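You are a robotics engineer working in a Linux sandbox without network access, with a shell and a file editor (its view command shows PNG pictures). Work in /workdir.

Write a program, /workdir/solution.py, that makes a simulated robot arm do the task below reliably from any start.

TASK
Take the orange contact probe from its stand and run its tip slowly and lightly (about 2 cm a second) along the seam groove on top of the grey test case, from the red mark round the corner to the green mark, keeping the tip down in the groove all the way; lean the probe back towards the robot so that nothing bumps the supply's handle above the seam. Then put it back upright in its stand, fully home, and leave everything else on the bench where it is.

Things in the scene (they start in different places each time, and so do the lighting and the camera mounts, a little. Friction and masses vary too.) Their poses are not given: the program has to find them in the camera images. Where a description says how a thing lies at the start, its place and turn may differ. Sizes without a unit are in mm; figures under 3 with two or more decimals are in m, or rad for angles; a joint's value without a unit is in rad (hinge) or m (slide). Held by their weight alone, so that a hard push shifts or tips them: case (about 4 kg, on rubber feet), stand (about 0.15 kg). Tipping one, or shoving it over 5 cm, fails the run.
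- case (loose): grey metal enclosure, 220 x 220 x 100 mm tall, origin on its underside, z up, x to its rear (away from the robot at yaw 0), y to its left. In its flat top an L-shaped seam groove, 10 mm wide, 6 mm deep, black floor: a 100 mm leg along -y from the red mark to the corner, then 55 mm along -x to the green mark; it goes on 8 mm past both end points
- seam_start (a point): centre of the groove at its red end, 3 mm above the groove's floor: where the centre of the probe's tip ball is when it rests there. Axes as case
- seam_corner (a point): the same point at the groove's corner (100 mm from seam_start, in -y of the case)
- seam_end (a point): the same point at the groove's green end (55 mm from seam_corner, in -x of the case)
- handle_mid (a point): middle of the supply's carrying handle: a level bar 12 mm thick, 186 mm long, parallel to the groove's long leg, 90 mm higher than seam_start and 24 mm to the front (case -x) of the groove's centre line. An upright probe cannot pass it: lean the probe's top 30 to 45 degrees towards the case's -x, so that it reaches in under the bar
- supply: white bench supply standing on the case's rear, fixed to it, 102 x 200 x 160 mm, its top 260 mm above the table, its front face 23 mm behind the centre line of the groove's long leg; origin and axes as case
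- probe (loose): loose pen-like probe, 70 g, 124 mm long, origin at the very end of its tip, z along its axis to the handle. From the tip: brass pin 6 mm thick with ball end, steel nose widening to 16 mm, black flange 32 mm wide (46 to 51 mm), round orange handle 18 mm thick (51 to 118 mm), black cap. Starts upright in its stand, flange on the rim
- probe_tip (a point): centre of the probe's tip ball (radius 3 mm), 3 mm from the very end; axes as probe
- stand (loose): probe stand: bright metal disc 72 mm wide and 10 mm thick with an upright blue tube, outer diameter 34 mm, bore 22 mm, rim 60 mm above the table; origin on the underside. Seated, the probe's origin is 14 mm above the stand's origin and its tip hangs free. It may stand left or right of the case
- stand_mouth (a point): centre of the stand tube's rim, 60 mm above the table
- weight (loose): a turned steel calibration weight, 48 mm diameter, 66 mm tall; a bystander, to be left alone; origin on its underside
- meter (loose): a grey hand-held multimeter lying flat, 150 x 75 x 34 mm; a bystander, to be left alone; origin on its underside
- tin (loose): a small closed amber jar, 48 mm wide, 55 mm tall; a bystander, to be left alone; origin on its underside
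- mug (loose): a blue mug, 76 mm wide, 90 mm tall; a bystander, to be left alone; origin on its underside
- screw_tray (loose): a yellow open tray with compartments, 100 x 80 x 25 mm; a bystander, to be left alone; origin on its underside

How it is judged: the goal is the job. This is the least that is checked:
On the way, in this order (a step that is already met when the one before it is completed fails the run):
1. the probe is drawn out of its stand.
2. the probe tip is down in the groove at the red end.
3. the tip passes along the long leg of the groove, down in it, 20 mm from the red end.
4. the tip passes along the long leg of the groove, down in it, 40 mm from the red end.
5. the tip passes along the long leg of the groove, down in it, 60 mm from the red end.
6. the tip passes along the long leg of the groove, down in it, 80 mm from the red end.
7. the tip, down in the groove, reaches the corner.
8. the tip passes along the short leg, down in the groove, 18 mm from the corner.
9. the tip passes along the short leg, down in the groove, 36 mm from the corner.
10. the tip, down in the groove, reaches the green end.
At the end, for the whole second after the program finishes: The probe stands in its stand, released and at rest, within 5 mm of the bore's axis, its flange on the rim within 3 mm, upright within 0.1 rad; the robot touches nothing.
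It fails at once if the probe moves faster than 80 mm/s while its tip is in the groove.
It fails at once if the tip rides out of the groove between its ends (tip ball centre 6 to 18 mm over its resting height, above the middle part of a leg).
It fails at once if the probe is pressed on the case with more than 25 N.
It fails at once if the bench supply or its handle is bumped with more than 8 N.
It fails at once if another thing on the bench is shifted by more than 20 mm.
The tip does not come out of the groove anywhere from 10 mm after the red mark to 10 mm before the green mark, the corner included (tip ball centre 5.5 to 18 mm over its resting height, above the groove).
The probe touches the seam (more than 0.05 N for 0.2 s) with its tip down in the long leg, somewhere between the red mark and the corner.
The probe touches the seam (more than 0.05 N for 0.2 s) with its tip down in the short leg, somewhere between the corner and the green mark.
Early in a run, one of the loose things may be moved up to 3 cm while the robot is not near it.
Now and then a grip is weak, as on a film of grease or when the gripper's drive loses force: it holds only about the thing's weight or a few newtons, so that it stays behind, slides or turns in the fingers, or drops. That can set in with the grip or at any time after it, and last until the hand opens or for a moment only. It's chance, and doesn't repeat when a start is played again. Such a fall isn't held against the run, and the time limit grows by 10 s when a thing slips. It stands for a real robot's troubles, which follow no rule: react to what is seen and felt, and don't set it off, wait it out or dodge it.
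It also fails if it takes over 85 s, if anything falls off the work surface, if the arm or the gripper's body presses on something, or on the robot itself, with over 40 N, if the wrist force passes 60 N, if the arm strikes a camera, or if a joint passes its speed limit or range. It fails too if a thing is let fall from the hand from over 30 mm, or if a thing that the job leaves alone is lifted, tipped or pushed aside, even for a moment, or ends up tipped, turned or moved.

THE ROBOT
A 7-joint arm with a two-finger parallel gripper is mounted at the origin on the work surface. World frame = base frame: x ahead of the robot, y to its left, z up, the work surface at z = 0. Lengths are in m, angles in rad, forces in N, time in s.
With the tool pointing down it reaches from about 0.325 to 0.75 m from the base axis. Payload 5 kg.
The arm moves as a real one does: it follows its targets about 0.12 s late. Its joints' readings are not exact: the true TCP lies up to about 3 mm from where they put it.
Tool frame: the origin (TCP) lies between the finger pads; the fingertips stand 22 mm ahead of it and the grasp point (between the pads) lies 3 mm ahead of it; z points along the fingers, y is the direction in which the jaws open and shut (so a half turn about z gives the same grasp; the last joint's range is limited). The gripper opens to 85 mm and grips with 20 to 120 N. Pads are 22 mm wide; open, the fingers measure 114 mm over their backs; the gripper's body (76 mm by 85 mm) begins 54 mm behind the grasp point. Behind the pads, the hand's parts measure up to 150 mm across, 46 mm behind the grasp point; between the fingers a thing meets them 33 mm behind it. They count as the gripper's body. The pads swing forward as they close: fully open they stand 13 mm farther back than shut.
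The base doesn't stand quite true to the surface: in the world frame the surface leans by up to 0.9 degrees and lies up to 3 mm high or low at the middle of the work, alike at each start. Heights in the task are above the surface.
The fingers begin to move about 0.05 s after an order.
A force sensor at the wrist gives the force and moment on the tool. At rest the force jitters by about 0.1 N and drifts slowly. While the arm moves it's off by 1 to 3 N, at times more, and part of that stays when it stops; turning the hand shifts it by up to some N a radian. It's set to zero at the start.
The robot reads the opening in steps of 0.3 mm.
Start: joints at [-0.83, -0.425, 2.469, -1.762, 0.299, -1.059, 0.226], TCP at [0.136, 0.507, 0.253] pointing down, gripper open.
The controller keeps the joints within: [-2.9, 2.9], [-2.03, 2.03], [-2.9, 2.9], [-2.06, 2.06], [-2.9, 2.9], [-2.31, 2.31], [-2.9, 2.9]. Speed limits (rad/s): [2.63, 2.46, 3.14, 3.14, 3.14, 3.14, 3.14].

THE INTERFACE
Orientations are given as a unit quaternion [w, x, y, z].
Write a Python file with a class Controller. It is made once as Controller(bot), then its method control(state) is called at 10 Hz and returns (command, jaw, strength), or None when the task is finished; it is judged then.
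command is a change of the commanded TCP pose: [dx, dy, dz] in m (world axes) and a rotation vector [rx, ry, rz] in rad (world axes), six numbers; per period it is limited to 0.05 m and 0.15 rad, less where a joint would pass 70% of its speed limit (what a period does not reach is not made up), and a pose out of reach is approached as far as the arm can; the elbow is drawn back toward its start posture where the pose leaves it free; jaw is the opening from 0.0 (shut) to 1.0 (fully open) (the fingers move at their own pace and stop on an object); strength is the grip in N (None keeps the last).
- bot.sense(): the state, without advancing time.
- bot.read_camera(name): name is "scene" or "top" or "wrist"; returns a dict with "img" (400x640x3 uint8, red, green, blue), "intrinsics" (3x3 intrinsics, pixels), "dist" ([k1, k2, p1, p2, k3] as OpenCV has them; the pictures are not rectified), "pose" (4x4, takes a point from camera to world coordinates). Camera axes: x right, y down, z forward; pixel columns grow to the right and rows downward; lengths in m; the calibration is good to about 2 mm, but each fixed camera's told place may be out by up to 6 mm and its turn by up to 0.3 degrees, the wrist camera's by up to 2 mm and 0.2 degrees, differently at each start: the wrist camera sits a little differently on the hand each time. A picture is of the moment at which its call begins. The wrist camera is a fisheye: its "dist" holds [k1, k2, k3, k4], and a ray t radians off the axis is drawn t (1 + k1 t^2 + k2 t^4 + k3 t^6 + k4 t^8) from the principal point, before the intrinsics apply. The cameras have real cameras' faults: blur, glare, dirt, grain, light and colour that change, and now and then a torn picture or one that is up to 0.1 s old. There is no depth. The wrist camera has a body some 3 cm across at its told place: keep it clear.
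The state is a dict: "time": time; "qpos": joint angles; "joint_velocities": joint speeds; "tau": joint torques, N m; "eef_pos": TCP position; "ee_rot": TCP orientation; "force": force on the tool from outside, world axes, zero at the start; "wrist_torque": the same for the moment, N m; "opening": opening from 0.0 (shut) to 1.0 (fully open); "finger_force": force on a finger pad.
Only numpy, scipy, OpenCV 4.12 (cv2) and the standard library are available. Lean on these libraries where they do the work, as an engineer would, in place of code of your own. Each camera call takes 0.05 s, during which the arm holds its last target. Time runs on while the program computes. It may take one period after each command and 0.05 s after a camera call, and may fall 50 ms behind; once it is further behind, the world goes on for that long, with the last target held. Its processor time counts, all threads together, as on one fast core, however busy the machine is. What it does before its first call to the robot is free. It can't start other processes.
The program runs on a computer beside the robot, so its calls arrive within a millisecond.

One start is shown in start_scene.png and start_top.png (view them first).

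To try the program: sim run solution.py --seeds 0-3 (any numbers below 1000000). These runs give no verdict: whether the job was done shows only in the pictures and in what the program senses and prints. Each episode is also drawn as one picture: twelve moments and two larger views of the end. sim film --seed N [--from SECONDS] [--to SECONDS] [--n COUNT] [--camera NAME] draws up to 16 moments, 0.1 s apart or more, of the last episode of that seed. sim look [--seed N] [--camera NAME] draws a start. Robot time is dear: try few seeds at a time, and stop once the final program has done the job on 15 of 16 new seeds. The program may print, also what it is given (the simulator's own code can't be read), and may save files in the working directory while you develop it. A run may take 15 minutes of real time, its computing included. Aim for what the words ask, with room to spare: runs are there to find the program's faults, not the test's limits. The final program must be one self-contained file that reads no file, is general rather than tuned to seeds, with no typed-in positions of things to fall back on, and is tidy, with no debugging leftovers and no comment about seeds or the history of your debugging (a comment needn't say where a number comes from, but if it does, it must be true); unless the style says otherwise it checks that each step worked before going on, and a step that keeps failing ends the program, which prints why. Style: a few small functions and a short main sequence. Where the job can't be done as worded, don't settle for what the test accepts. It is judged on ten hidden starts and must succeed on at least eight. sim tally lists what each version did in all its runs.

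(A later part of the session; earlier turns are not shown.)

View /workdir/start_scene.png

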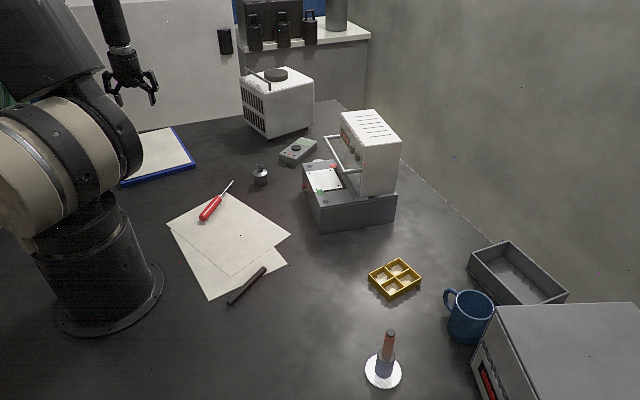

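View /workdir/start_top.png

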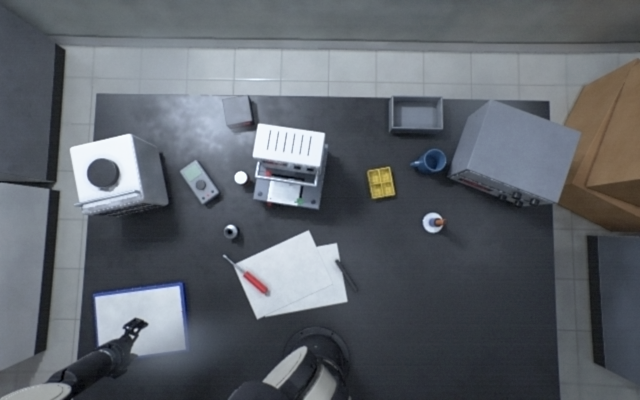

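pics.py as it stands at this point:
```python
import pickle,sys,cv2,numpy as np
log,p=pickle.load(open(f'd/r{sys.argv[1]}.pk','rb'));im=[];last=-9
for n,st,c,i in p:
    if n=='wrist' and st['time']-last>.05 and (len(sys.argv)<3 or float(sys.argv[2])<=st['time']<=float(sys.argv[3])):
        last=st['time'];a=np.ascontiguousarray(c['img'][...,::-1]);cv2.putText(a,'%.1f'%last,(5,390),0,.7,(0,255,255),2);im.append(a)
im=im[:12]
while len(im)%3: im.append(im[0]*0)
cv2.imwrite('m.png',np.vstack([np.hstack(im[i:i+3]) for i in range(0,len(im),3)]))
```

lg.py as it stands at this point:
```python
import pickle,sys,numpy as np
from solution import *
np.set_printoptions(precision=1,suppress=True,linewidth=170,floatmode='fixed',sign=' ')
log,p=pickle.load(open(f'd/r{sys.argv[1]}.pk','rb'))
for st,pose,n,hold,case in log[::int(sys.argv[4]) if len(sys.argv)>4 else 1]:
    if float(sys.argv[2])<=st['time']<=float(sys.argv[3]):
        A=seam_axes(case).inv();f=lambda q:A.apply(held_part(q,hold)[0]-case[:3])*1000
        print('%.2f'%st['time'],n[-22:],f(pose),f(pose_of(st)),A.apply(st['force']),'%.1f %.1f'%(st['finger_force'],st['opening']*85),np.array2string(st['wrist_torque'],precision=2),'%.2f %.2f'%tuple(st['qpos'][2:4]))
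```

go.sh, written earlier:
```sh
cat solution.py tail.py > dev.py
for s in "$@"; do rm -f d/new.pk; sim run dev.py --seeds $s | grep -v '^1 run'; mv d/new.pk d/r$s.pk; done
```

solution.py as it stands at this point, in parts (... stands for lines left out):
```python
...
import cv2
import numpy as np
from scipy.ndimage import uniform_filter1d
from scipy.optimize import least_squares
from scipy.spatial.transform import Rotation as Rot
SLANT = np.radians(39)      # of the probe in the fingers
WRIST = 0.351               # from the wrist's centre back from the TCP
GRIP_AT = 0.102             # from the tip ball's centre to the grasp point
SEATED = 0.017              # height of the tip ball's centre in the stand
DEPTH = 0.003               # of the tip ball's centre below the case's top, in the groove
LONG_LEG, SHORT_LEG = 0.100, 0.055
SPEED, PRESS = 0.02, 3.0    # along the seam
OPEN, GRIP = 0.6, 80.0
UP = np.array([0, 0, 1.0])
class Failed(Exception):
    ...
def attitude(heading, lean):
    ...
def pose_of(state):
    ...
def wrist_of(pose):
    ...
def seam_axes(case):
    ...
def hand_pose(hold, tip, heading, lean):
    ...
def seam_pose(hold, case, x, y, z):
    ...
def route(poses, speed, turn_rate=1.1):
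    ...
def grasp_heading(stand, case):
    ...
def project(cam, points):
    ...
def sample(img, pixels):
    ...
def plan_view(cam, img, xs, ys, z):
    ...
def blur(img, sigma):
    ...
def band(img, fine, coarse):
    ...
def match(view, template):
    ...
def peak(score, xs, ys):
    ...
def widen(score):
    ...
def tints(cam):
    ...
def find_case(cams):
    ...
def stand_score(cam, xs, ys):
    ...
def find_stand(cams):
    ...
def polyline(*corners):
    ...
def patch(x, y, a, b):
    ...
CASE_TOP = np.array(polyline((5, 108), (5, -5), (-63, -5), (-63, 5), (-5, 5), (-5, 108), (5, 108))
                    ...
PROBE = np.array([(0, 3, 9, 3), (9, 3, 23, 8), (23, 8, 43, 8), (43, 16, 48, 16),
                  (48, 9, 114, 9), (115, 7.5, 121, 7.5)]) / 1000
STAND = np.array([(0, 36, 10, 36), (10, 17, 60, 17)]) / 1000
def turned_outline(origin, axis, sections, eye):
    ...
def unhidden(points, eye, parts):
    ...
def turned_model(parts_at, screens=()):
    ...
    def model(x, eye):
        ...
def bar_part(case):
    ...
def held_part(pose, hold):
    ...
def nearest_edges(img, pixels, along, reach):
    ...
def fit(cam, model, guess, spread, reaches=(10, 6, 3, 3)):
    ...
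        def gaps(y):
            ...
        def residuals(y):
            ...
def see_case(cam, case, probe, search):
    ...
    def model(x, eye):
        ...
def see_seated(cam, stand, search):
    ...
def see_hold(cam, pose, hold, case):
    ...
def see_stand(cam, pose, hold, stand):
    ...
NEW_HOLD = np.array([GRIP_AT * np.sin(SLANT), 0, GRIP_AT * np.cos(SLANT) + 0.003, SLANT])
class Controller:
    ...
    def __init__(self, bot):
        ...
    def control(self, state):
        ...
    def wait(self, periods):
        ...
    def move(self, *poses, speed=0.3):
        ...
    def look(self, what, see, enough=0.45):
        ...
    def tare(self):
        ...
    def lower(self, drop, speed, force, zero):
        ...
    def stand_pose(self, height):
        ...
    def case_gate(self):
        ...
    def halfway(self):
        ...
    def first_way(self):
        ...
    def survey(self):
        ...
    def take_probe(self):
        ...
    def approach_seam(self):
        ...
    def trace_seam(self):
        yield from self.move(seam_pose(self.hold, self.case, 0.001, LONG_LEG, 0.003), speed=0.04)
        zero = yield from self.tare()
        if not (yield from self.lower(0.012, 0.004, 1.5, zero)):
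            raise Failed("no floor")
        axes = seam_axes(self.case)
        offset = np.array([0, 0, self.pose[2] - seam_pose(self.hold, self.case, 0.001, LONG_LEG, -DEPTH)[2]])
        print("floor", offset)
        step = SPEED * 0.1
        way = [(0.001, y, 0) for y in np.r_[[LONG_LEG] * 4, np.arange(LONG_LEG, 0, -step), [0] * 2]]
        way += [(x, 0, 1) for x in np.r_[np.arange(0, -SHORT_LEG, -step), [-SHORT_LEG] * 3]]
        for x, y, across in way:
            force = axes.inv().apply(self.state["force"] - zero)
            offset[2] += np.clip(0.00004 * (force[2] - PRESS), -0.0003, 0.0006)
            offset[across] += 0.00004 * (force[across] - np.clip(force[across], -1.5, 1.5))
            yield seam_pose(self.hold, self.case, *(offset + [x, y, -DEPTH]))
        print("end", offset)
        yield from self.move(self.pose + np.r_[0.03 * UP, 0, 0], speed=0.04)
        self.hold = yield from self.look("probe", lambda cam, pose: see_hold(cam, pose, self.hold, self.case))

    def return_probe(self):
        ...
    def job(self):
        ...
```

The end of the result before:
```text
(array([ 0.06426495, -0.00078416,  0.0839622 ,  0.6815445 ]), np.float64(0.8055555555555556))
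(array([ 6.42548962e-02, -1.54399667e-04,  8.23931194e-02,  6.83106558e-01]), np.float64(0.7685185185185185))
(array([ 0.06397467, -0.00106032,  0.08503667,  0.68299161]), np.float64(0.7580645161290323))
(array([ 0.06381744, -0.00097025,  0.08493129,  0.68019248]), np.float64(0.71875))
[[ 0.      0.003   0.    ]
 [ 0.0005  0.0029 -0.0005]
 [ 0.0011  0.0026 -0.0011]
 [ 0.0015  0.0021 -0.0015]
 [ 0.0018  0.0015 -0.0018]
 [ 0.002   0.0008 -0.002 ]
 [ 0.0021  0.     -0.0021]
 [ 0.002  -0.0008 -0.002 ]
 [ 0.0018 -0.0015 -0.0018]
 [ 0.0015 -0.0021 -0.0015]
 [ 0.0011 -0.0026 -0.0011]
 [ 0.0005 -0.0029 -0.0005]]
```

```bash
cd /workdir; bash go.sh 4; python3 pics.py 4 13 99; python3 lg.py 4 14 29
```

View /workdir/m.png

```text
seed 4: ran (37.96 s, 0.61 s of it while the program computed)
  peaks (forces smoothed over 0.04 s; joint_speed as a share of its limit): {'wrist_N': 13.05, 'joint_speed': 0.46}
  printed:
    survey [ 0.6267 -0.1192  0.1    -0.2     0.      0.    ] [ 0.512 -0.384  0.   ] 0.749999999999988
    stand 4.6583 (array([ 0.5186, -0.3919, -0.0026]), array([ 0.519 , -0.3929,  0.0144])) 0.67
    stand 6.1833 (array([ 0.518 , -0.3913, -0.0016]), array([ 0.5187, -0.3925,  0.0154])) 0.55
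    probe 9.5917 [ 0.0643 -0.0008  0.084   0.6817] 0.79
    case 11.8417 [ 0.6491 -0.1278  0.1013 -0.1919  0.0011  0.0001] 0.98
    probe 11.8417 [ 0.0642 -0.0002  0.0825  0.6823] 0.78
    case 14.0417 [ 0.649  -0.1294  0.0998 -0.1934  0.0041  0.002 ] 0.64
    probe 14.0417 [ 0.0641 -0.001   0.0847  0.6852] 0.76
    floor [ 0.     0.    -0.004]
    end [-0.001   0.     -0.0044]
    probe 28.2417 [ 0.0645 -0.0009  0.0845  0.694 ] 0.75
    probe 30.5917 [ 0.0642 -0.0008  0.0854  0.6856] 0.78
    stand 30.5917 [ 0.5165 -0.3914 -0.0042] 0.63
    True [ 0.     -0.     -0.0004  0.      0.    ]
    stand 36.4917 (array([ 0.5153, -0.3928, -0.005 ]), array([ 0.5145, -0.3928,  0.012 ])) 0.65
seed 4 drawn, picture: /workdir/pics/film_32_4.png
14.04 trace_seam/move [ -8.0 102.3  10.5] [ -9.1 103.7  12.1] [ 0.0  1.1 -0.5] 78.0 16.0 [ 0.03 -0.02  0.00] 2.53 -1.42
14.24 trace_seam/move [ -6.8 102.0   9.5] [ -8.7 103.1  11.9] [-0.0  0.6 -0.7] 78.0 16.0 [-0.00 -0.02  0.00] 2.54 -1.42
14.34 trace_seam/move [ -5.0 101.5   8.0] [ -7.9 102.9  11.6] [-0.2  0.6 -0.8] 78.0 16.0 [ 0.02 -0.02  0.00] 2.54 -1.42
14.44 trace_seam/move [ -3.1 101.0   6.4] [ -6.8 103.0  10.5] [ 0.2  0.6 -0.4] 78.0 16.0 [ 0.03 -0.03 -0.02] 2.55 -1.41
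14.54 trace_seam/move [ -1.1 100.5   4.8] [ -5.0 102.3   8.9] [-0.4  0.7 -0.4] 78.0 16.0 [ 0.01 -0.04 -0.01] 2.56 -1.41
14.64 trace_seam/move [   0.2  100.2    3.7] [ -2.9 101.2   6.9] [-0.1  1.0 -0.7] 78.0 16.0 [ 0.01 -0.02 -0.00] 2.56 -1.40
14.74 trace_seam/move [   0.9  100.0    3.1] [ -1.1 100.4   4.9] [-0.2  0.5 -0.9] 78.0 16.0 [ 0.02 -0.04 -0.01] 2.57 -1.39
14.84 trace_seam/move [   1.0  100.0    3.0] [-0.0 99.8  3.4] [ 0.2  0.8 -0.4] 78.0 16.0 [ 0.01 -0.05 -0.00] 2.57 -1.38
14.94 trace_seam/move/wait [   1.0  100.0    3.0] [  0.7  99.7   2.9] [-0.0  0.5 -0.8] 78.0 16.0 [ 0.01 -0.03 -0.01] 2.58 -1.38
15.04 trace_seam/move/wait [   1.0  100.0    3.0] [  0.8  99.9   2.7] [ 0.2  0.5 -0.6] 78.0 16.0 [ 0.02 -0.04 -0.01] 2.58 -1.38
15.14 trace_seam/move/wait [   1.0  100.0    3.0] [   0.7  100.3    3.0] [ 0.2  0.8 -0.9] 78.0 16.0 [ 0.01 -0.03 -0.00] 2.59 -1.38
15.24 trace_seam/tare [   1.0  100.0    3.0] [   0.7  100.5    3.4] [ 0.1  0.6 -0.8] 78.0 16.0 [-0.00 -0.03 -0.00] 2.59 -1.38
15.34 trace_seam/tare [   1.0  100.0    3.0] [   0.6  100.4    3.5] [ 0.2  0.5 -0.5] 78.0 16.0 [ 0.00 -0.02 -0.01] 2.59 -1.38
15.44 trace_seam/tare [   1.0  100.0    3.0] [   0.8  100.3    3.5] [ 0.0  0.8 -0.6] 78.0 16.0 [ 0.01 -0.04 -0.01] 2.60 -1.38
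15.54 trace_seam/lower [   1.0  100.0    2.6] [   0.9  100.2    3.3] [ 0.1  0.5 -0.6] 78.0 16.0 [ 0.01 -0.02 -0.00] 2.60 -1.38
15.64 trace_seam/lower [   1.0  100.0    2.2] [   1.0  100.3    3.2] [ 0.1  0.9 -0.5] 78.0 16.0 [ 0.01 -0.03 -0.01] 2.60 -1.38
15.74 trace_seam/lower [   1.0  100.0    1.8] [   1.3  100.4    3.1] [-0.0  0.7 -0.7] 78.0 16.0 [ 0.01 -0.03 -0.01] 2.60 -1.38
15.84 trace_seam/lower [   1.0  100.0    1.4] [   1.5  100.6    2.9] [-0.4  0.7 -0.5] 78.0 16.0 [ 0.02 -0.02 -0.01] 2.61 -1.38
15.94 trace_seam/lower [   1.0  100.0    1.0] [   1.4  100.5    2.4] [ 0.0  0.5 -0.5] 78.0 16.0 [ 0.02 -0.03 -0.01] 2.61 -1.38
16.04 trace_seam/lower [   1.0  100.0    0.6] [   1.2  100.4    1.8] [-0.1  0.6 -0.7] 78.0 16.0 [ 0.02 -0.03  0.00] 2.61 -1.38
16.14 trace_seam/lower [   1.0  100.0    0.2] [   1.1  100.3    1.4] [-0.2  0.6 -0.7] 78.0 16.0 [ 0.01 -0.01 -0.01] 2.61 -1.38
16.24 trace_seam/lower [  1.0 100.0  -0.2] [   1.1  100.3    1.0] [-0.3  0.8 -0.6] 78.0 16.0 [ 0.01 -0.02  0.00] 2.62 -1.38
16.34 trace_seam/lower [  1.0 100.0  -0.6] [   1.1  100.2    0.6] [-0.2  0.5 -0.8] 78.0 16.0 [ 0.01 -0.02 -0.00] 2.62 -1.38
16.44 trace_seam/lower [  1.0 100.0  -1.0] [   1.0  100.2    0.2] [-0.2  0.6 -0.6] 78.0 16.0 [ 0.02 -0.04 -0.01] 2.62 -1.38
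16.54 trace_seam/lower [  1.0 100.0  -1.4] [  1.0 100.2  -0.2] [ 0.0  0.6 -0.6] 78.0 16.0 [ 0.01 -0.03 -0.01] 2.62 -1.38
16.64 trace_seam/lower [  1.0 100.0  -1.8] [  1.0 100.2  -0.7] [ 0.3  0.5 -0.5] 78.0 16.0 [ 0.01 -0.04 -0.01] 2.62 -1.39
16.74 trace_seam/lower [  1.0 100.0  -2.2] [  1.0 100.2  -1.1] [ 0.1  0.9 -0.8] 78.0 16.0 [ 0.01 -0.02 -0.03] 2.63 -1.39
16.84 trace_seam/lower [  1.0 100.0  -2.6] [  1.0 100.2  -1.5] [-0.1  0.7 -0.6] 78.0 16.0 [ 0.02 -0.02  0.00] 2.63 -1.39
16.94 trace_seam/lower [  1.0 100.0  -3.0] [  1.0 100.2  -1.9] [-0.0  0.7 -0.5] 78.0 16.0 [ 0.00 -0.02 -0.04] 2.63 -1.39
17.04 trace_seam/lower [  1.0 100.0  -3.4] [  1.0 100.2  -2.2] [-0.1  0.8 -0.4] 78.0 16.0 [ 0.01 -0.05  0.00] 2.63 -1.39
17.14 trace_seam/lower [  1.0 100.0  -3.8] [  1.1 100.2  -2.6] [-0.1  0.8 -0.5] 78.0 16.0 [ 0.01 -0.03 -0.00] 2.63 -1.39
17.24 trace_seam/lower [  1.0 100.0  -4.2] [  1.1 100.2  -3.0] [ 0.2  0.7 -0.5] 78.0 16.0 [ 0.02 -0.02 -0.02] 2.63 -1.39
17.34 trace_seam/lower [  1.0 100.0  -4.6] [  1.1 100.2  -3.3] [-0.1  0.8 -0.6] 78.0 16.0 [ 0.03 -0.03 -0.01] 2.63 -1.39
17.44 trace_seam/lower [  1.0 100.0  -5.0] [  1.1 100.3  -3.6] [ 0.0  0.8 -0.6] 78.0 16.0 [ 0.03 -0.02 -0.01] 2.64 -1.39
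17.54 trace_seam/lower [  1.0 100.0  -5.4] [  1.1 100.3  -4.0] [ 0.0  0.8 -0.5] 78.0 16.0 [ 0.00 -0.04 -0.01] 2.64 -1.39
17.64 trace_seam/lower [  1.0 100.0  -5.8] [  1.1 100.3  -4.3] [ 0.0  0.6 -0.7] 78.0 16.0 [ 0.01 -0.03 -0.00] 2.64 -1.39
17.74 trace_seam/lower [  1.0 100.0  -6.2] [  1.1 100.3  -4.8] [ 0.4  0.8 -0.7] 78.0 16.0 [ 0.03 -0.04 -0.00] 2.64 -1.39
17.84 trace_seam/lower [  1.0 100.0  -6.6] [  1.1 100.2  -5.3] [-0.0  0.7 -0.5] 78.0 16.0 [ 0.02 -0.04 -0.01] 2.64 -1.39
17.94 trace_seam/lower [  1.0 100.0  -7.0] [  1.0 100.2  -5.8] [-0.0  0.9 -0.6] 78.0 16.0 [ 0.03 -0.04  0.02] 2.64 -1.39
18.04 trace_seam [  1.0 100.0  -7.1] [  1.1 100.2  -6.3] [-0.1  0.6  1.2] 78.0 16.0 [ 0.01 -0.04 -0.01] 2.64 -1.39
18.14 trace_seam [  1.0 100.0  -7.0] [  1.1 100.2  -6.5] [-0.8  0.7  2.5] 78.0 16.0 [ 0.03 -0.01 -0.00] 2.64 -1.39
18.24 trace_seam [  1.0 100.0  -7.0] [  1.0 100.2  -6.7] [-1.0  0.8  3.6] 78.1 16.0 [ 0.06  0.05  0.01] 2.64 -1.39
18.34 trace_seam [  1.0 100.0  -6.9] [  1.0 100.2  -6.9] [-1.3  0.8  4.5] 78.2 16.0 [ 0.07  0.09 -0.01] 2.64 -1.39
18.44 trace_seam [  1.0 100.0  -6.8] [  0.9 100.2  -7.0] [-1.5  0.8  5.3] 78.3 16.0 [ 0.13  0.12  0.01] 2.65 -1.39
18.54 trace_seam [ 1.0 98.0 -6.7] [  0.9 100.2  -7.0] [-1.5  1.4  5.1] 78.3 16.0 [ 0.17  0.06  0.03] 2.65 -1.39
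18.64 trace_seam [ 1.0 96.0 -6.7] [  0.9 100.1  -6.9] [-0.7  1.7  3.6] 78.3 16.0 [ 0.25 -0.08  0.03] 2.65 -1.39
18.74 trace_seam [ 1.0 94.0 -6.6] [ 1.0 98.9 -6.7] [-0.3  2.0  2.5] 78.3 16.0 [ 0.25 -0.13  0.04] 2.65 -1.39
18.84 trace_seam [ 1.0 92.0 -6.7] [ 1.0 96.6 -6.5] [-0.1  1.5  1.2] 78.3 16.0 [ 0.14 -0.13  0.04] 2.65 -1.39
18.94 trace_seam [ 1.0 90.0 -6.8] [ 1.1 94.2 -6.3] [ 0.1  0.8  1.1] 78.3 16.0 [ 0.09 -0.10 -0.00] 2.65 -1.40
19.04 trace_seam [ 1.0 88.0 -6.8] [ 1.1 92.2 -6.3] [-0.1  1.1  1.1] 78.3 16.0 [ 0.10 -0.09  0.01] 2.65 -1.40
19.14 trace_seam [ 1.0 86.0 -6.8] [ 1.0 90.3 -6.5] [-0.2  1.5  1.5] 78.2 16.0 [ 0.18 -0.08  0.03] 2.65 -1.40
19.24 trace_seam [ 1.0 84.0 -6.9] [ 1.0 88.5 -6.6] [-0.7  1.8  2.0] 78.2 16.0 [ 0.22 -0.05  0.04] 2.65 -1.40
19.34 trace_seam [ 1.0 82.0 -6.9] [ 1.0 86.6 -6.6] [-0.7  1.8  2.5] 78.2 16.0 [ 0.26 -0.03  0.04] 2.65 -1.40
19.44 trace_seam [ 1.0 80.0 -6.9] [ 1.0 84.5 -6.6] [-1.4  1.8  2.4] 78.2 16.0 [ 0.28 -0.01  0.04] 2.65 -1.40
19.54 trace_seam [ 1.0 78.0 -6.9] [ 1.0 82.5 -6.6] [-1.1  2.1  2.3] 78.2 16.0 [ 0.28  0.04  0.03] 2.65 -1.40
19.64 trace_seam [ 1.0 76.0 -6.9] [ 1.0 80.5 -6.6] [-1.0  2.0  2.3] 78.2 16.0 [ 0.33  0.06  0.05] 2.65 -1.40
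19.74 trace_seam [ 1.0 74.0 -6.9] [ 1.0 78.5 -6.6] [-1.4  1.9  2.6] 78.3 16.0 [ 0.35  0.08  0.06] 2.65 -1.41
19.84 trace_seam [ 1.0 72.0 -6.8] [ 1.0 76.5 -6.6] [-1.5  2.0  3.0] 78.3 16.0 [ 0.37  0.11  0.07] 2.65 -1.41
19.94 trace_seam [ 1.0 70.0 -6.8] [ 1.0 74.5 -6.6] [-1.5  2.4  3.0] 78.3 16.0 [ 0.40  0.13  0.06] 2.65 -1.41
20.04 trace_seam [ 1.0 68.0 -6.8] [ 1.0 72.5 -6.6] [-1.2  2.2  2.8] 78.3 16.0 [ 0.40  0.14  0.06] 2.65 -1.41
20.14 trace_seam [ 1.0 66.0 -6.8] [ 1.0 70.5 -6.6] [-1.6  2.7  3.1] 78.3 16.0 [ 0.42  0.16  0.07] 2.65 -1.41
20.24 trace_seam [ 1.0 64.0 -6.8] [ 0.9 68.5 -6.5] [-1.9  2.3  2.8] 78.3 16.0 [ 0.42  0.18  0.07] 2.65 -1.41
20.34 trace_seam [ 0.9 62.0 -6.7] [ 1.0 66.5 -6.5] [-2.0  2.0  3.1] 78.3 16.0 [ 0.43  0.20  0.06] 2.65 -1.41
20.44 trace_seam [ 0.9 60.0 -6.7] [ 0.9 64.5 -6.5] [-1.7  2.6  2.9] 78.3 16.0 [ 0.42  0.20  0.05] 2.66 -1.41
20.54 trace_seam [ 0.9 58.0 -6.7] [ 0.9 62.5 -6.5] [-1.9  1.9  2.7] 78.3 16.0 [ 0.40  0.20  0.06] 2.66 -1.41
20.64 trace_seam [ 0.9 56.0 -6.7] [ 0.9 60.5 -6.4] [-1.9  2.2  2.7] 78.3 16.0 [ 0.40  0.22  0.05] 2.66 -1.41
20.74 trace_seam [ 0.8 54.0 -6.7] [ 0.9 58.5 -6.4] [-2.1  2.0  2.6] 78.3 16.0 [ 0.39  0.22  0.06] 2.66 -1.42
20.84 trace_seam [ 0.8 52.0 -6.7] [ 0.9 56.5 -6.4] [-1.8  2.1  2.7] 78.3 16.0 [ 0.39  0.22  0.05] 2.66 -1.42
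20.94 trace_seam [ 0.8 50.0 -6.7] [ 0.8 54.5 -6.4] [-2.2  1.9  2.2] 78.3 16.0 [ 0.39  0.23  0.05] 2.66 -1.42
21.04 trace_seam [ 0.8 48.0 -6.7] [ 0.8 52.5 -6.4] [-2.4  2.1  2.6] 78.3 16.0 [ 0.40  0.24  0.04] 2.66 -1.42
21.14 trace_seam [ 0.7 46.0 -6.7] [ 0.8 50.5 -6.4] [-2.1  2.1  2.7] 78.3 16.0 [ 0.41  0.25  0.05] 2.66 -1.42
21.24 trace_seam [ 0.7 44.0 -6.7] [ 0.8 48.5 -6.4] [-2.0  2.2  2.6] 78.3 16.0 [ 0.39  0.23  0.05] 2.66 -1.42
21.34 trace_seam [ 0.7 42.0 -6.7] [ 0.7 46.5 -6.4] [-2.0  2.2  2.1] 78.3 16.0 [ 0.39  0.26  0.06] 2.66 -1.42
21.44 trace_seam [ 0.7 40.0 -6.7] [ 0.7 44.5 -6.4] [-1.8  2.0  2.4] 78.3 16.0 [ 0.38  0.25  0.05] 2.66 -1.42
21.54 trace_seam [ 0.6 38.0 -6.7] [ 0.7 42.5 -6.4] [-2.2  2.1  2.2] 78.3 16.0 [ 0.40  0.27  0.04] 2.66 -1.42
21.64 trace_seam [ 0.6 36.0 -6.7] [ 0.7 40.5 -6.4] [-2.1  2.2  2.3] 78.3 16.0 [ 0.43  0.28  0.07] 2.66 -1.42
21.74 trace_seam [ 0.6 34.0 -6.7] [ 0.6 38.5 -6.4] [-2.3  2.4  2.5] 78.3 16.0 [ 0.43  0.30  0.07] 2.66 -1.42
21.84 trace_seam [ 0.5 32.0 -6.7] [ 0.6 36.5 -6.4] [-2.4  2.4  2.6] 78.3 16.0 [ 0.43  0.29  0.05] 2.66 -1.42
21.94 trace_seam [ 0.5 30.0 -6.7] [ 0.6 34.5 -6.4] [-2.2  2.1  2.9] 78.3 16.0 [ 0.42  0.29  0.04] 2.66 -1.43
22.04 trace_seam [ 0.5 28.0 -6.7] [ 0.5 32.5 -6.4] [-1.9  2.6  2.4] 78.3 16.0 [ 0.41  0.29  0.06] 2.66 -1.43
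22.14 trace_seam [ 0.4 26.0 -6.7] [ 0.5 30.5 -6.4] [-1.9  2.1  2.3] 78.3 16.0 [ 0.40  0.28  0.05] 2.66 -1.43
22.24 trace_seam [ 0.4 24.0 -6.7] [ 0.5 28.5 -6.4] [-1.8  2.4  2.1] 78.3 16.0 [ 0.40  0.30  0.06] 2.66 -1.43
22.34 trace_seam [ 0.4 22.0 -6.7] [ 0.5 26.5 -6.4] [-1.8  2.2  2.2] 78.3 16.0 [ 0.43  0.30  0.06] 2.66 -1.43
22.44 trace_seam [ 0.4 20.0 -6.7] [ 0.4 24.5 -6.4] [-2.3  2.6  2.4] 78.3 16.0 [ 0.45  0.32  0.07] 2.66 -1.43
22.54 trace_seam [ 0.3 18.0 -6.7] [ 0.4 22.5 -6.4] [-2.3  2.6  2.5] 78.3 16.0 [ 0.46  0.34  0.07] 2.66 -1.43
22.64 trace_seam [ 0.3 16.0 -6.7] [ 0.4 20.5 -6.4] [-2.4  2.5  2.7] 78.3 16.0 [ 0.48  0.35  0.06] 2.66 -1.43
22.74 trace_seam [ 0.2 14.0 -6.7] [ 0.3 18.5 -6.4] [-2.5  2.3  2.8] 78.3 16.0 [ 0.48  0.34  0.08] 2.66 -1.43
22.84 trace_seam [ 0.2 12.0 -6.7] [ 0.3 16.5 -6.4] [-2.3  2.4  2.5] 78.3 16.0 [ 0.44  0.33  0.05] 2.66 -1.43
22.94 trace_seam [ 0.2 10.0 -6.7] [ 0.3 14.5 -6.4] [-1.9  1.9  2.1] 78.3 16.0 [ 0.43  0.33  0.07] 2.66 -1.43
23.04 trace_seam [ 0.2  8.0 -6.7] [ 0.2 12.5 -6.4] [-2.2  2.4  2.5] 78.3 16.0 [ 0.41  0.32  0.07] 2.66 -1.43
23.14 trace_seam [ 0.1  6.0 -6.7] [ 0.2 10.5 -6.4] [-2.3  2.2  2.4] 78.3 16.0 [ 0.45  0.34  0.06] 2.66 -1.43
23.24 trace_seam [ 0.1  4.0 -6.7] [ 0.2  8.5 -6.4] [-2.3  2.2  2.8] 78.3 16.0 [ 0.44  0.35  0.07] 2.66 -1.43
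23.34 trace_seam [ 0.0  2.0 -6.7] [ 0.1  6.5 -6.4] [-2.3  2.2  2.3] 78.3 16.0 [ 0.44  0.32  0.06] 2.66 -1.43
23.44 trace_seam [ 0.0  0.0 -6.7] [ 0.1  4.5 -6.4] [-2.1  2.1  2.3] 78.3 16.0 [ 0.44  0.32  0.05] 2.66 -1.43
23.54 trace_seam [-0.0  0.0 -6.7] [ 0.1  2.5 -6.4] [-2.3  2.1  2.0] 78.3 16.0 [ 0.43  0.33  0.06] 2.66 -1.43
23.64 trace_seam [-1.0 -0.0 -6.7] [ 0.0  0.6 -6.4] [-2.1  1.9  1.9] 78.3 16.0 [ 0.40  0.33  0.05] 2.66 -1.43
23.74 trace_seam [-3.0 -0.0 -6.7] [-0.1 -0.2 -6.5] [-2.1  1.8  2.4] 78.3 16.0 [ 0.32  0.26  0.05] 2.66 -1.43
23.84 trace_seam [-5.0  0.0 -6.8] [-1.0 -0.7 -6.9] [ 0.5  1.2  2.1] 78.1 16.0 [ 0.06 -0.28  0.00] 2.66 -1.44
23.94 trace_seam [-7.0 -0.0 -6.8] [-2.8 -0.6 -7.1] [ 0.7  0.7  2.0] 78.1 16.0 [-0.08 -0.33 -0.00] 2.66 -1.44
24.04 trace_seam [-9.0  0.0 -6.8] [-4.8 -0.1 -6.6] [ 1.0  1.1  0.8] 78.1 16.0 [-0.04 -0.14  0.00] 2.66 -1.45
24.14 trace_seam [-11.0   0.0  -6.9] [-6.7  0.5 -6.2] [ 0.5  0.8 -0.3] 78.0 16.0 [-0.01 -0.08  0.00] 2.66 -1.46
24.24 trace_seam [-13.0  -0.0  -7.1] [-8.7  0.6 -6.2] [ 0.2  0.9 -0.3] 78.0 16.0 [-0.01 -0.08 -0.01] 2.66 -1.47
24.34 trace_seam [-15.0   0.0  -7.1] [-10.7   0.4  -6.5] [ 0.5  0.6  0.5] 78.0 16.0 [ 0.00 -0.19 -0.00] 2.65 -1.48
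24.44 trace_seam [-17.0  -0.0  -7.2] [-12.7   0.2  -6.8] [ 0.6  0.7  1.3] 78.0 16.0 [-0.03 -0.25 -0.00] 2.65 -1.49
24.54 trace_seam [-19.0   0.0  -7.2] [-14.7   0.2  -6.9] [ 0.4  0.9  1.7] 78.0 16.0 [-0.03 -0.29 -0.01] 2.65 -1.50
24.64 trace_seam [-21.0  -0.0  -7.2] [-16.7   0.2  -6.9] [ 0.6  0.9  1.7] 78.0 16.0 [-0.05 -0.29 -0.00] 2.65 -1.51
24.74 trace_seam [-23.0   0.0  -7.3] [-18.6   0.3  -6.8] [ 0.7  0.8  1.3] 78.0 16.0 [-0.04 -0.29 -0.00] 2.65 -1.52
24.84 trace_seam [-25.0   0.0  -7.3] [-20.7   0.3  -6.9] [ 0.8  0.7  1.7] 78.0 16.0 [-0.03 -0.29 -0.00] 2.65 -1.52
24.94 trace_seam [-27.0   0.0  -7.4] [-22.6   0.3  -6.9] [ 0.8  0.5  1.7] 78.0 16.0 [-0.04 -0.34 -0.00] 2.65 -1.53
25.04 trace_seam [-29.0  -0.0  -7.4] [-24.7   0.2  -7.0] [ 0.9  0.4  2.1] 78.0 16.0 [-0.05 -0.35 -0.00] 2.65 -1.54
25.14 trace_seam [-31.0   0.0  -7.4] [-26.7   0.2  -7.0] [ 0.8  0.9  2.2] 78.0 16.0 [-0.05 -0.37 -0.01] 2.64 -1.55
25.24 trace_seam [-33.0   0.0  -7.4] [-28.7   0.2  -7.1] [ 0.8  0.8  2.4] 78.0 16.0 [-0.06 -0.37 -0.01] 2.64 -1.56
25.34 trace_seam [-35.0   0.0  -7.4] [-30.7   0.2  -7.1] [ 0.8  0.6  1.9] 78.1 16.0 [-0.06 -0.39  0.00] 2.64 -1.57
25.44 trace_seam [-37.0   0.0  -7.4] [-32.7   0.2  -7.1] [ 0.9  0.7  2.1] 78.1 16.0 [-0.05 -0.37 -0.00] 2.64 -1.57
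25.54 trace_seam [-39.0  -0.0  -7.4] [-34.7   0.2  -7.1] [ 1.1  0.5  2.3] 78.1 16.0 [-0.05 -0.39 -0.02] 2.64 -1.58
25.64 trace_seam [-41.0   0.0  -7.4] [-36.7   0.2  -7.1] [ 1.2  0.9  2.2] 78.1 16.0 [-0.07 -0.42 -0.02] 2.64 -1.59
25.74 trace_seam [-43.0   0.0  -7.4] [-38.7   0.2  -7.1] [ 0.8  0.5  2.5] 78.1 16.0 [-0.05 -0.40 -0.01] 2.64 -1.60
25.84 trace_seam [-45.0  -0.0  -7.4] [-40.7   0.2  -7.1] [ 0.9  0.4  2.3] 78.1 16.0 [-0.05 -0.41 -0.01] 2.63 -1.61
25.94 trace_seam [-47.0   0.0  -7.4] [-42.7   0.2  -7.1] [ 1.3  0.8  2.8] 78.1 16.0 [-0.07 -0.41 -0.01] 2.63 -1.62
26.04 trace_seam [-49.0  -0.0  -7.4] [-44.7   0.2  -7.1] [ 1.4  0.8  2.9] 78.1 16.0 [-0.05 -0.42 -0.00] 2.63 -1.62
26.14 trace_seam [-51.0   0.0  -7.4] [-46.7   0.2  -7.1] [ 1.1  1.2  2.7] 78.1 16.0 [-0.07 -0.43 -0.02] 2.63 -1.63
26.24 trace_seam [-53.0   0.0  -7.4] [-48.7   0.2  -7.1] [ 1.1  0.8  2.6] 78.1 16.0 [-0.07 -0.41 -0.01] 2.63 -1.64
26.34 trace_seam [-55.0   0.0  -7.4] [-50.7   0.2  -7.1] [ 0.7  0.9  2.3] 78.1 16.0 [-0.06 -0.41  0.01] 2.63 -1.65
26.44 trace_seam [-56.0   0.0  -7.4] [-52.7   0.2  -7.1] [ 1.0  0.5  2.5] 78.1 16.0 [-0.07 -0.40 -0.00] 2.63 -1.66
26.54 trace_seam [-56.0  -0.0  -7.4] [-54.6   0.3  -7.0] [ 0.5  0.5  2.3] 78.1 16.0 [-0.09 -0.37 -0.01] 2.62 -1.67
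26.64 trace_seam [-56.0  -0.0  -7.4] [-55.7   0.5  -6.8] [ 0.3  0.4  1.7] 78.1 16.0 [-0.06 -0.27 -0.02] 2.62 -1.67
26.74 trace_seam/move [-56.0   0.0  -6.6] [-55.8   0.5  -6.7] [ 0.3  1.2  1.7] 78.1 16.0 [ 0.09 -0.22  0.03] 2.62 -1.67
26.84 trace_seam/move [-56.0   0.0  -5.0] [-55.8   0.3  -6.7] [-0.2  1.3  2.2] 78.2 16.0 [ 0.13 -0.19  0.03] 2.62 -1.67
26.94 trace_seam/move [-56.0   0.0  -2.6] [-55.7  -0.2  -6.6] [ 0.5  1.1  0.9] 78.2 16.0 [ 0.03 -0.21  0.00] 2.62 -1.67
27.04 trace_seam/move [-56.0   0.0   0.6] [-56.9  -0.6  -5.9] [-0.1  1.0 -0.9] 78.2 16.0 [ 0.07 -0.06 -0.00] 2.62 -1.67
27.14 trace_seam/move [-56.0   0.0   4.6] [-56.9  -0.3  -3.6] [-0.4  1.2 -0.9] 78.0 16.0 [ 0.01 -0.05 -0.01] 2.62 -1.67
27.24 trace_seam/move [-56.1   0.1   8.6] [-56.4   0.1   0.0] [-0.2  0.7 -0.9] 78.0 16.0 [ 0.00 -0.04 -0.01] 2.61 -1.66
27.34 trace_seam/move [-56.1   0.1  12.6] [-56.1   0.3   4.3] [ 0.4  0.7 -1.0] 78.0 16.0 [ 0.01 -0.02 -0.01] 2.61 -1.66
27.44 trace_seam/move [-56.1   0.1  16.2] [-55.9   0.4   8.6] [-0.2  0.6 -1.2] 78.0 16.0 [ 0.00 -0.04 -0.00] 2.60 -1.66
27.54 trace_seam/move [-56.1   0.1  19.0] [-55.9   0.5  12.6] [ 0.0  0.8 -0.6] 78.0 16.0 [ 0.01 -0.04 -0.00] 2.60 -1.65
27.64 trace_seam/move [-56.1   0.1  21.0] [-55.9   0.5  16.1] [-0.3  0.4 -0.8] 78.0 16.0 [ 0.02 -0.03 -0.00] 2.60 -1.65
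27.74 trace_seam/move [-56.1   0.1  22.2] [-55.9   0.5  18.9] [-0.0  0.7 -0.8] 78.0 16.0 [ 0.01 -0.04  0.01] 2.59 -1.65
27.84 trace_seam/move [-56.1   0.1  22.6] [-56.0   0.5  20.9] [-0.0  0.5 -0.4] 78.0 16.0 [ 0.03 -0.05 -0.01] 2.59 -1.64
27.94 trace_seam/move/wait [-56.1   0.1  22.6] [-56.0   0.4  22.2] [-0.0  0.5 -0.7] 78.0 16.0 [ 0.02 -0.04 -0.01] 2.59 -1.64
28.04 trace_seam/move/wait [-56.1   0.1  22.6] [-56.1   0.4  22.7] [-0.2  0.6 -0.8] 78.0 16.0 [ 0.02 -0.03 -0.00] 2.59 -1.64
28.14 trace_seam/move/wait [-56.1   0.1  22.6] [-56.1   0.3  22.8] [ 0.0  0.7 -0.8] 78.0 16.0 [ 0.01 -0.03  0.00] 2.59 -1.64
28.24 return_probe/move [-56.0  -0.0  28.7] [-55.7   0.0  23.0] [-0.0  0.5 -0.9] 78.0 16.0 [ 0.01 -0.02 -0.01] 2.59 -1.64
28.39 return_probe/move [-56.5  -0.0  40.6] [-56.1  -0.0  23.4] [ 0.2  0.5 -1.0] 78.0 16.0 [ 0.01 -0.04 -0.01] 2.59 -1.64
28.49 return_probe/move [-57.4  -0.0  58.5] [-57.1  -0.5  27.4] [-0.1  0.6 -1.8] 78.0 16.0 [-0.00 -0.03  0.01] 2.58 -1.64
28.59 return_probe/move [-57.3  -2.8  77.3] [-57.6  -0.6  38.3] [-0.1  1.4 -1.9] 78.0 16.0 [ 0.00 -0.05  0.00] 2.57 -1.62
28.69 return_probe/move [-56.4  -8.8  96.5] [-57.7   0.2  55.8] [-0.6 -0.1 -0.6] 78.0 16.0 [ 0.01 -0.02 -0.01] 2.56 -1.60
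28.79 return_probe/move [-54.7 -18.5 110.3] [-56.7   1.6  77.4] [ 0.1  1.1 -1.5] 78.0 16.0 [ 0.06 -0.02 -0.01] 2.55 -1.55
28.89 return_probe/move [-52.6 -32.6 118.7] [-54.4  -1.4  99.1] [-0.6  2.3 -0.4] 77.9 16.0 [ 0.07 -0.05 -0.01] 2.56 -1.47
28.99 return_probe/move [-50.7 -51.9 122.0] [-51.8 -10.5 116.1] [-0.6  1.9 -0.5] 77.9 16.0 [ 0.06 -0.07 -0.04] 2.57 -1.36
```

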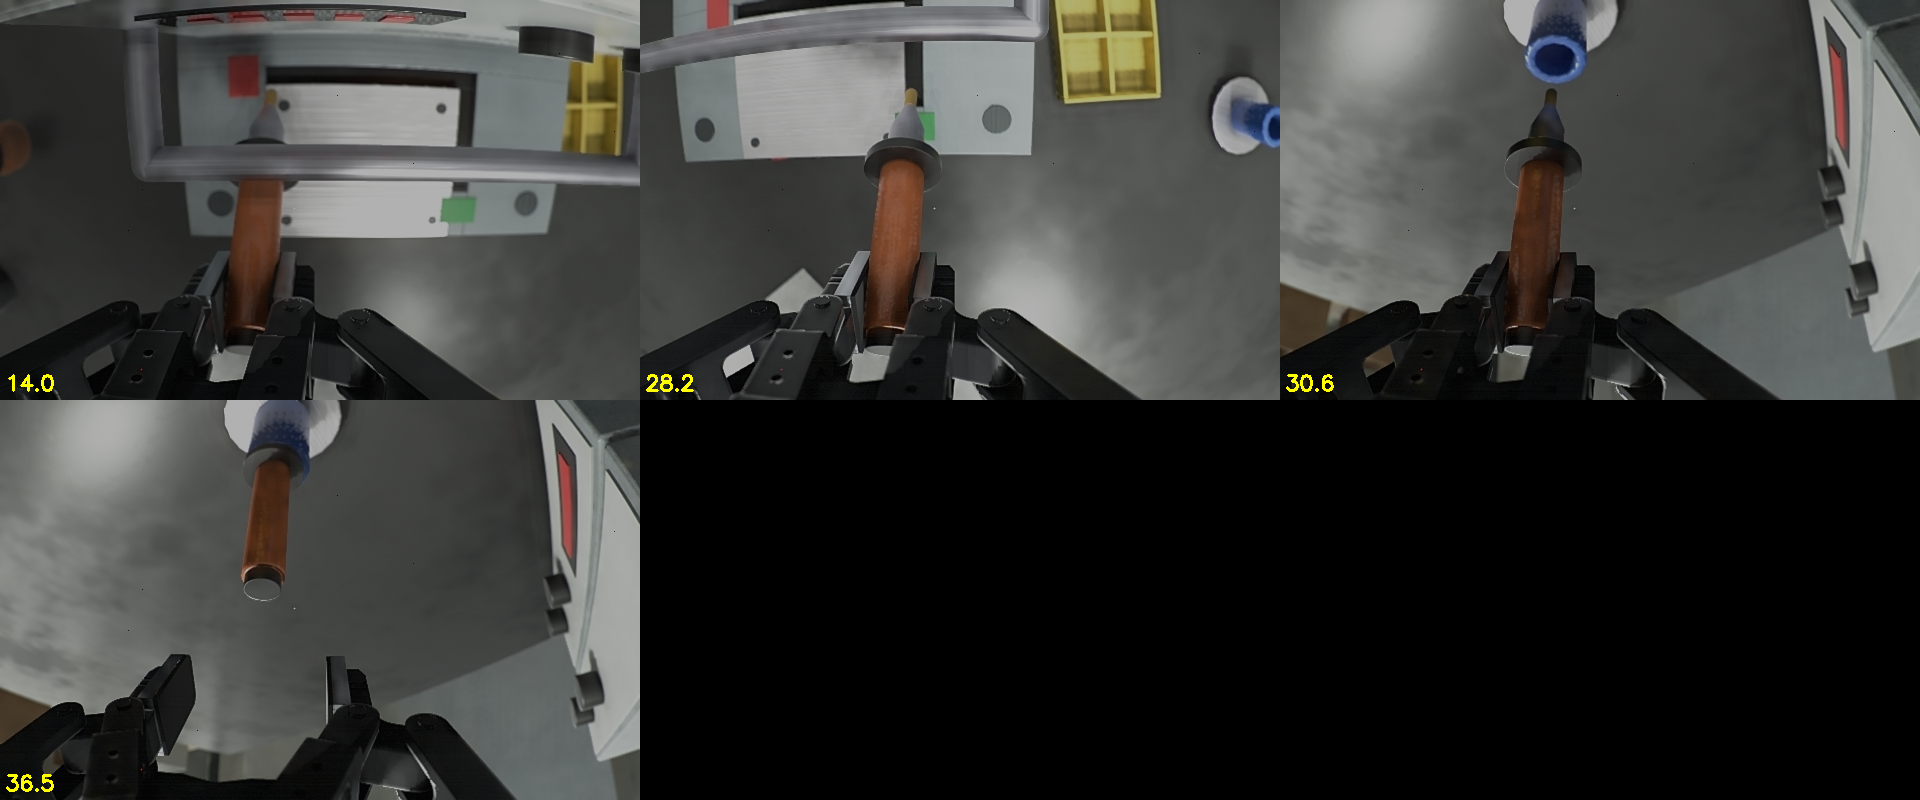

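```bash
cd /workdir; python3 - <<'E'
exec(open('ed.py').read())
s=s.replace("0.001, LONG_LEG","0, LONG_LEG").replace("[(0.001, y, 0)","[(0, y, 0)").replace("self.lower(0.012,","self.lower(0.014,")
rep("0.00004 * (force[2] - PRESS)","0.00005 * (force[2] - PRESS)")
rep("offset[across] += 0.00004 * (force[across] - np.clip(force[across], -1.5, 1.5))","offset[across] += 0.00005 * (force[across] - np.clip(force[across], -0.8, (-0.3, 0.8)[across]))")
rep("        print(\"end\", offset)\n","        print(\"end\", offset)\n")
save()
E
cat > tr.py <<'E'
import pickle,sys,numpy as np,cv2
from solution import *
import matplotlib;matplotlib.use('Agg');import matplotlib.pyplot as P
S=sys.argv[1:];f,ax=P.subplots(len(S),2,figsize=(16,2.2*len(S)),squeeze=False)
for k,s in enumerate(S):
    log,p=pickle.load(open(f'd/r{s}.pk','rb'));t=[l[0]['time'] for l in log]
    F=np.array([seam_axes(l[4]).inv().apply(l[0]['force']) for l in log]);ax[k,0].plot(t,F);ax[k,0].plot(t,[l[0]['finger_force']/10 for l in log],'k');ax[k,0].set_ylabel(s);ax[k,0].grid()
    X=np.array([seam_axes(l[4]).inv().apply(held_part(pose_of(l[0]),l[3])[0]-l[4][:3])*1000 for l in log]);m=X[:,2]<5;m&=X[:,2]>-30;m&=abs(X[:,1]-50)<70
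    ax[k,1].plot(np.array(t)[m],X[m],'.');ax[k,1].set_ylim(-10,5);ax[k,1].grid()
P.tight_layout();P.savefig('m.png')
E
python3 -c "import matplotlib"; bash go.sh 18 11 6 1 9 16
```

```text
seed 18: ran (36.43 s, 0.48 s of it while the program computed)
  peaks (forces smoothed over 0.04 s; joint_speed as a share of its limit): {'wrist_N': 11.3, 'joint_speed': 0.33}
  printed:
    survey [ 0.5247 -0.0952  0.1    -0.2     0.      0.    ] [0.46  0.384 0.   ] -0.4500000000000077
    stand 2.9917 (array([0.457 , 0.3845, 0.0034]), array([0.4562, 0.384 , 0.0204])) 0.71
    stand 4.5417 (array([0.4577, 0.3849, 0.0043]), array([0.4574, 0.3839, 0.0213])) 0.69
    probe 7.8917 [ 0.0645 -0.      0.083   0.6783] 0.73
    case 10.3417 [ 0.5229 -0.0646  0.104  -0.1968  0.0015  0.0007] 0.95
    probe 10.3417 [0.061  0.0005 0.086  0.6314] 0.69
    case 12.8417 [ 0.5233 -0.0658  0.1037 -0.1967  0.0032  0.0014] 0.81
    probe 12.8417 [ 0.0611 -0.0003  0.0866  0.6363] 0.69
    floor [ 0.      0.     -0.0016]
    end [ 0.0004  0.     -0.0015]
    probe 26.4417 [ 0.0606 -0.0002  0.0872  0.6298] 0.74
    probe 29.3917 [ 0.0605 -0.0003  0.0877  0.6223] 0.75
    stand 29.3917 [0.4575 0.3856 0.002 ] 0.88
    True [ 0.      0.      0.0014 -0.      0.    ]
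    stand 34.9917 (array([0.4572, 0.3858, 0.0031]), array([0.4571, 0.3862, 0.0201])) 0.7
seed 18 drawn, picture: /workdir/pics/film_33_18.png
seed 11: ran (37.85 s, 0.3 s of it while the program computed)
  peaks (forces smoothed over 0.04 s; joint_speed as a share of its limit): {'wrist_N': 12.61, 'joint_speed': 0.49}
  printed:
    survey [ 0.5744 -0.1598  0.1    -0.25    0.      0.    ] [0.44  0.448 0.   ] -0.5500000000000074
    stand 3.0333 (array([0.4449, 0.4533, 0.0016]), array([0.444 , 0.4532, 0.0186])) 0.68
    stand 4.4833 (array([0.4455, 0.4538, 0.003 ]), array([0.4453, 0.453 , 0.02  ])) 0.62
    probe 7.8333 [0.0643 0.0001 0.0833 0.6778] 0.75
    case 10.5833 [ 0.5725 -0.1325  0.1002 -0.2234  0.0011  0.0011] 0.99
    probe 10.5833 [0.0639 0.0012 0.0846 0.6749] 0.82
    case 13.0833 [ 0.5732 -0.1334  0.1008 -0.2213  0.0033  0.0024] 0.69
    probe 13.0833 [ 0.0639 -0.0003  0.0849  0.6803] 0.78
    floor [ 0.      0.     -0.0048]
    end [-0.0005  0.     -0.0052]
    probe 27.4833 [ 0.0644 -0.0001  0.0833  0.6873] 0.77
    probe 30.7333 [0.0643 0.     0.0836 0.6807] 0.77
    stand 30.7333 [0.4453 0.4547 0.0007] 0.73
    True [-0.     -0.      0.0008 -0.      0.    ]
    stand 36.4333 (array([0.4449, 0.455 , 0.0021]), array([0.4454, 0.4551, 0.0191])) 0.66
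seed 11 drawn, picture: /workdir/pics/film_34_11.png
seed 6: ran (37.73 s, 0.38 s of it while the program computed)
  peaks (forces smoothed over 0.04 s; joint_speed as a share of its limit): {'wrist_N': 8.63, 'joint_speed': 0.39}
  printed:
    survey [ 0.5869  0.0001  0.1    -0.05    0.      0.    ] [0.624 0.292 0.   ] 2.3499999999999823
    stand 2.575 (array([0.6361, 0.2974, 0.0008]), array([0.6366, 0.2977, 0.0178])) 0.6
    stand 4.075 (array([0.6343, 0.2975, 0.0026]), array([0.6352, 0.2975, 0.0196])) 0.69
    probe 7.425 [ 0.0637 -0.0001  0.0805  0.6767] 0.76
    case 10.575 [ 0.6108  0.0038  0.105  -0.0464  0.0017  0.0002] 0.99
    probe 10.575 [0.0636 0.0003 0.0803 0.6818] 0.77
    case 12.875 [ 0.6111  0.0023  0.1041 -0.0479  0.0047  0.0025] 0.84
    probe 12.875 [ 0.0637 -0.0002  0.0815  0.6819] 0.73
    floor [ 0.      0.     -0.0048]
    end [-0.0002  0.0001 -0.0046]
    probe 27.275 [0.0637 0.     0.0806 0.6857] 0.74
    probe 30.825 [0.0632 0.0001 0.0807 0.665 ] 0.7
    stand 30.825 [0.6341 0.297  0.0019] 0.82
    True [-0.    -0.     0.002  0.     0.   ]
    stand 36.325 (array([0.6345, 0.2969, 0.0042]), array([0.6342, 0.2964, 0.0212])) 0.64
seed 6 drawn, picture: /workdir/pics/film_35_6.png
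seed 1: ran (35.85 s, 0.25 s of it while the program computed)
  peaks (forces smoothed over 0.04 s; joint_speed as a share of its limit): {'wrist_N': 7.13, 'joint_speed': 0.7}
  printed:
    survey [0.7015 0.074  0.1    0.2    0.     0.    ] [ 0.48  -0.456  0.   ] 1.1999999999999864
    stand 4.4917 (array([ 0.4814, -0.4657, -0.0006]), array([ 0.482 , -0.4666,  0.0164])) 0.7
    stand 6.0 (array([ 0.4806, -0.4648,  0.0003]), array([ 0.4817, -0.4655,  0.0173])) 0.6
    probe 9.35 [ 0.0641 -0.0016  0.0823  0.6759] 0.76
    case 12.2 [0.7273 0.06   0.1034 0.2412 0.0009 0.0002] 0.97
    probe 12.2 [ 0.0639 -0.0008  0.0829  0.6747] 0.76
    case 14.3 [0.7275 0.0584 0.1023 0.2389 0.0036 0.0022] 0.78
    probe 14.3 [ 0.0633 -0.0017  0.0842  0.6706] 0.75
    floor [ 0.     0.    -0.004]
    end [-0.0009  0.0001 -0.0046]
    probe 28.5 [ 0.0639 -0.0015  0.0833  0.6784] 0.79
    Stopped: the arm cannot reach its pose
seed 1 drawn, picture: /workdir/pics/film_36_1.png
seed 9: ran (38.14 s, 0.39 s of it while the program computed)
  peaks (forces smoothed over 0.04 s; joint_speed as a share of its limit): {'wrist_N': 20.17, 'joint_speed': 0.37}
  printed:
    survey [0.5786 0.0536 0.1    0.15   0.     0.    ] [0.488 0.392 0.   ] 2.7999999999999807
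    stand 2.6667 (array([0.4867, 0.3806, 0.0004]), array([0.4874, 0.3807, 0.0174])) 0.69
    stand 4.1917 (array([0.484 , 0.3811, 0.0047]), array([0.484 , 0.3817, 0.0217])) 0.59
    probe 7.6167 [0.0641 0.     0.082  0.6798] 0.79
    case 11.0667 [0.5938 0.0439 0.1043 0.1539 0.001  0.0003] 0.99
    probe 11.0667 [0.064  0.0002 0.082  0.6842] 0.73
    case 13.1667 [0.5937 0.0425 0.1034 0.1535 0.0035 0.0019] 0.91
    probe 13.1667 [ 0.0635 -0.0004  0.0837  0.6787] 0.77
    floor [ 0.     0.    -0.004]
    end [-0.0008  0.     -0.0045]
    probe 27.2667 [0.0639 0.0001 0.0825 0.6861] 0.73
    probe 31.0167 [0.064  0.0003 0.082  0.6776] 0.84
    stand 31.0167 [0.4837 0.3804 0.0023] 0.77
    True [-0.     -0.      0.0008  0.      0.    ]
    stand 36.7167 (array([0.485 , 0.3799, 0.0038]), array([0.4846, 0.3798, 0.0208])) 0.66
seed 9 drawn, picture: /workdir/pics/film_37_9.png
seed 16: ran (37.07 s, 0.42 s of it while the program computed)
  peaks (forces smoothed over 0.04 s; joint_speed as a share of its limit): {'wrist_N': 6.24, 'joint_speed': 0.42}
  printed:
    survey [ 0.5429 -0.0048  0.1    -0.1     0.      0.    ] [ 0.552 -0.28   0.   ] 0.7999999999999878
    stand 4.2167 (array([ 0.5519, -0.2779, -0.0002]), array([ 0.5518, -0.2785,  0.0168])) 0.69
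    stand 5.725 (array([ 0.5517, -0.2765,  0.001 ]), array([ 0.5523, -0.2769,  0.018 ])) 0.66
    probe 9.1583 [ 0.0637 -0.0008  0.0828  0.6797] 0.77
    case 11.6083 [ 0.5372 -0.0205  0.1038 -0.0636  0.0024  0.0008] 0.99
    probe 11.6083 [ 0.0636 -0.0003  0.082   0.6806] 0.81
    case 13.7083 [ 0.537  -0.0214  0.1036 -0.0626  0.0047  0.0021] 0.94
    probe 13.7083 [ 0.0631 -0.0007  0.083   0.6726] 0.65
    floor [ 0.      0.     -0.0036]
    end [-0.0008  0.     -0.0036]
    probe 27.7083 [ 0.0637 -0.0005  0.0819  0.6797] 0.71
    probe 30.1583 [ 0.0637 -0.0005  0.0827  0.6789] 0.78
    stand 30.1583 [ 0.5506 -0.2769 -0.0018] 0.71
    True [ 0.    -0.     0.002  0.     0.   ]
    stand 35.6583 (array([ 0.55  , -0.2774, -0.0002]), array([ 0.5498, -0.277 ,  0.0168])) 0.71
seed 16 drawn, picture: /workdir/pics/film_38_16.png
Traceback (most recent call last):
  File "<string>", line 1, in <module>
    import matplotlib
ModuleNotFoundError: No module named 'matplotlib'
```

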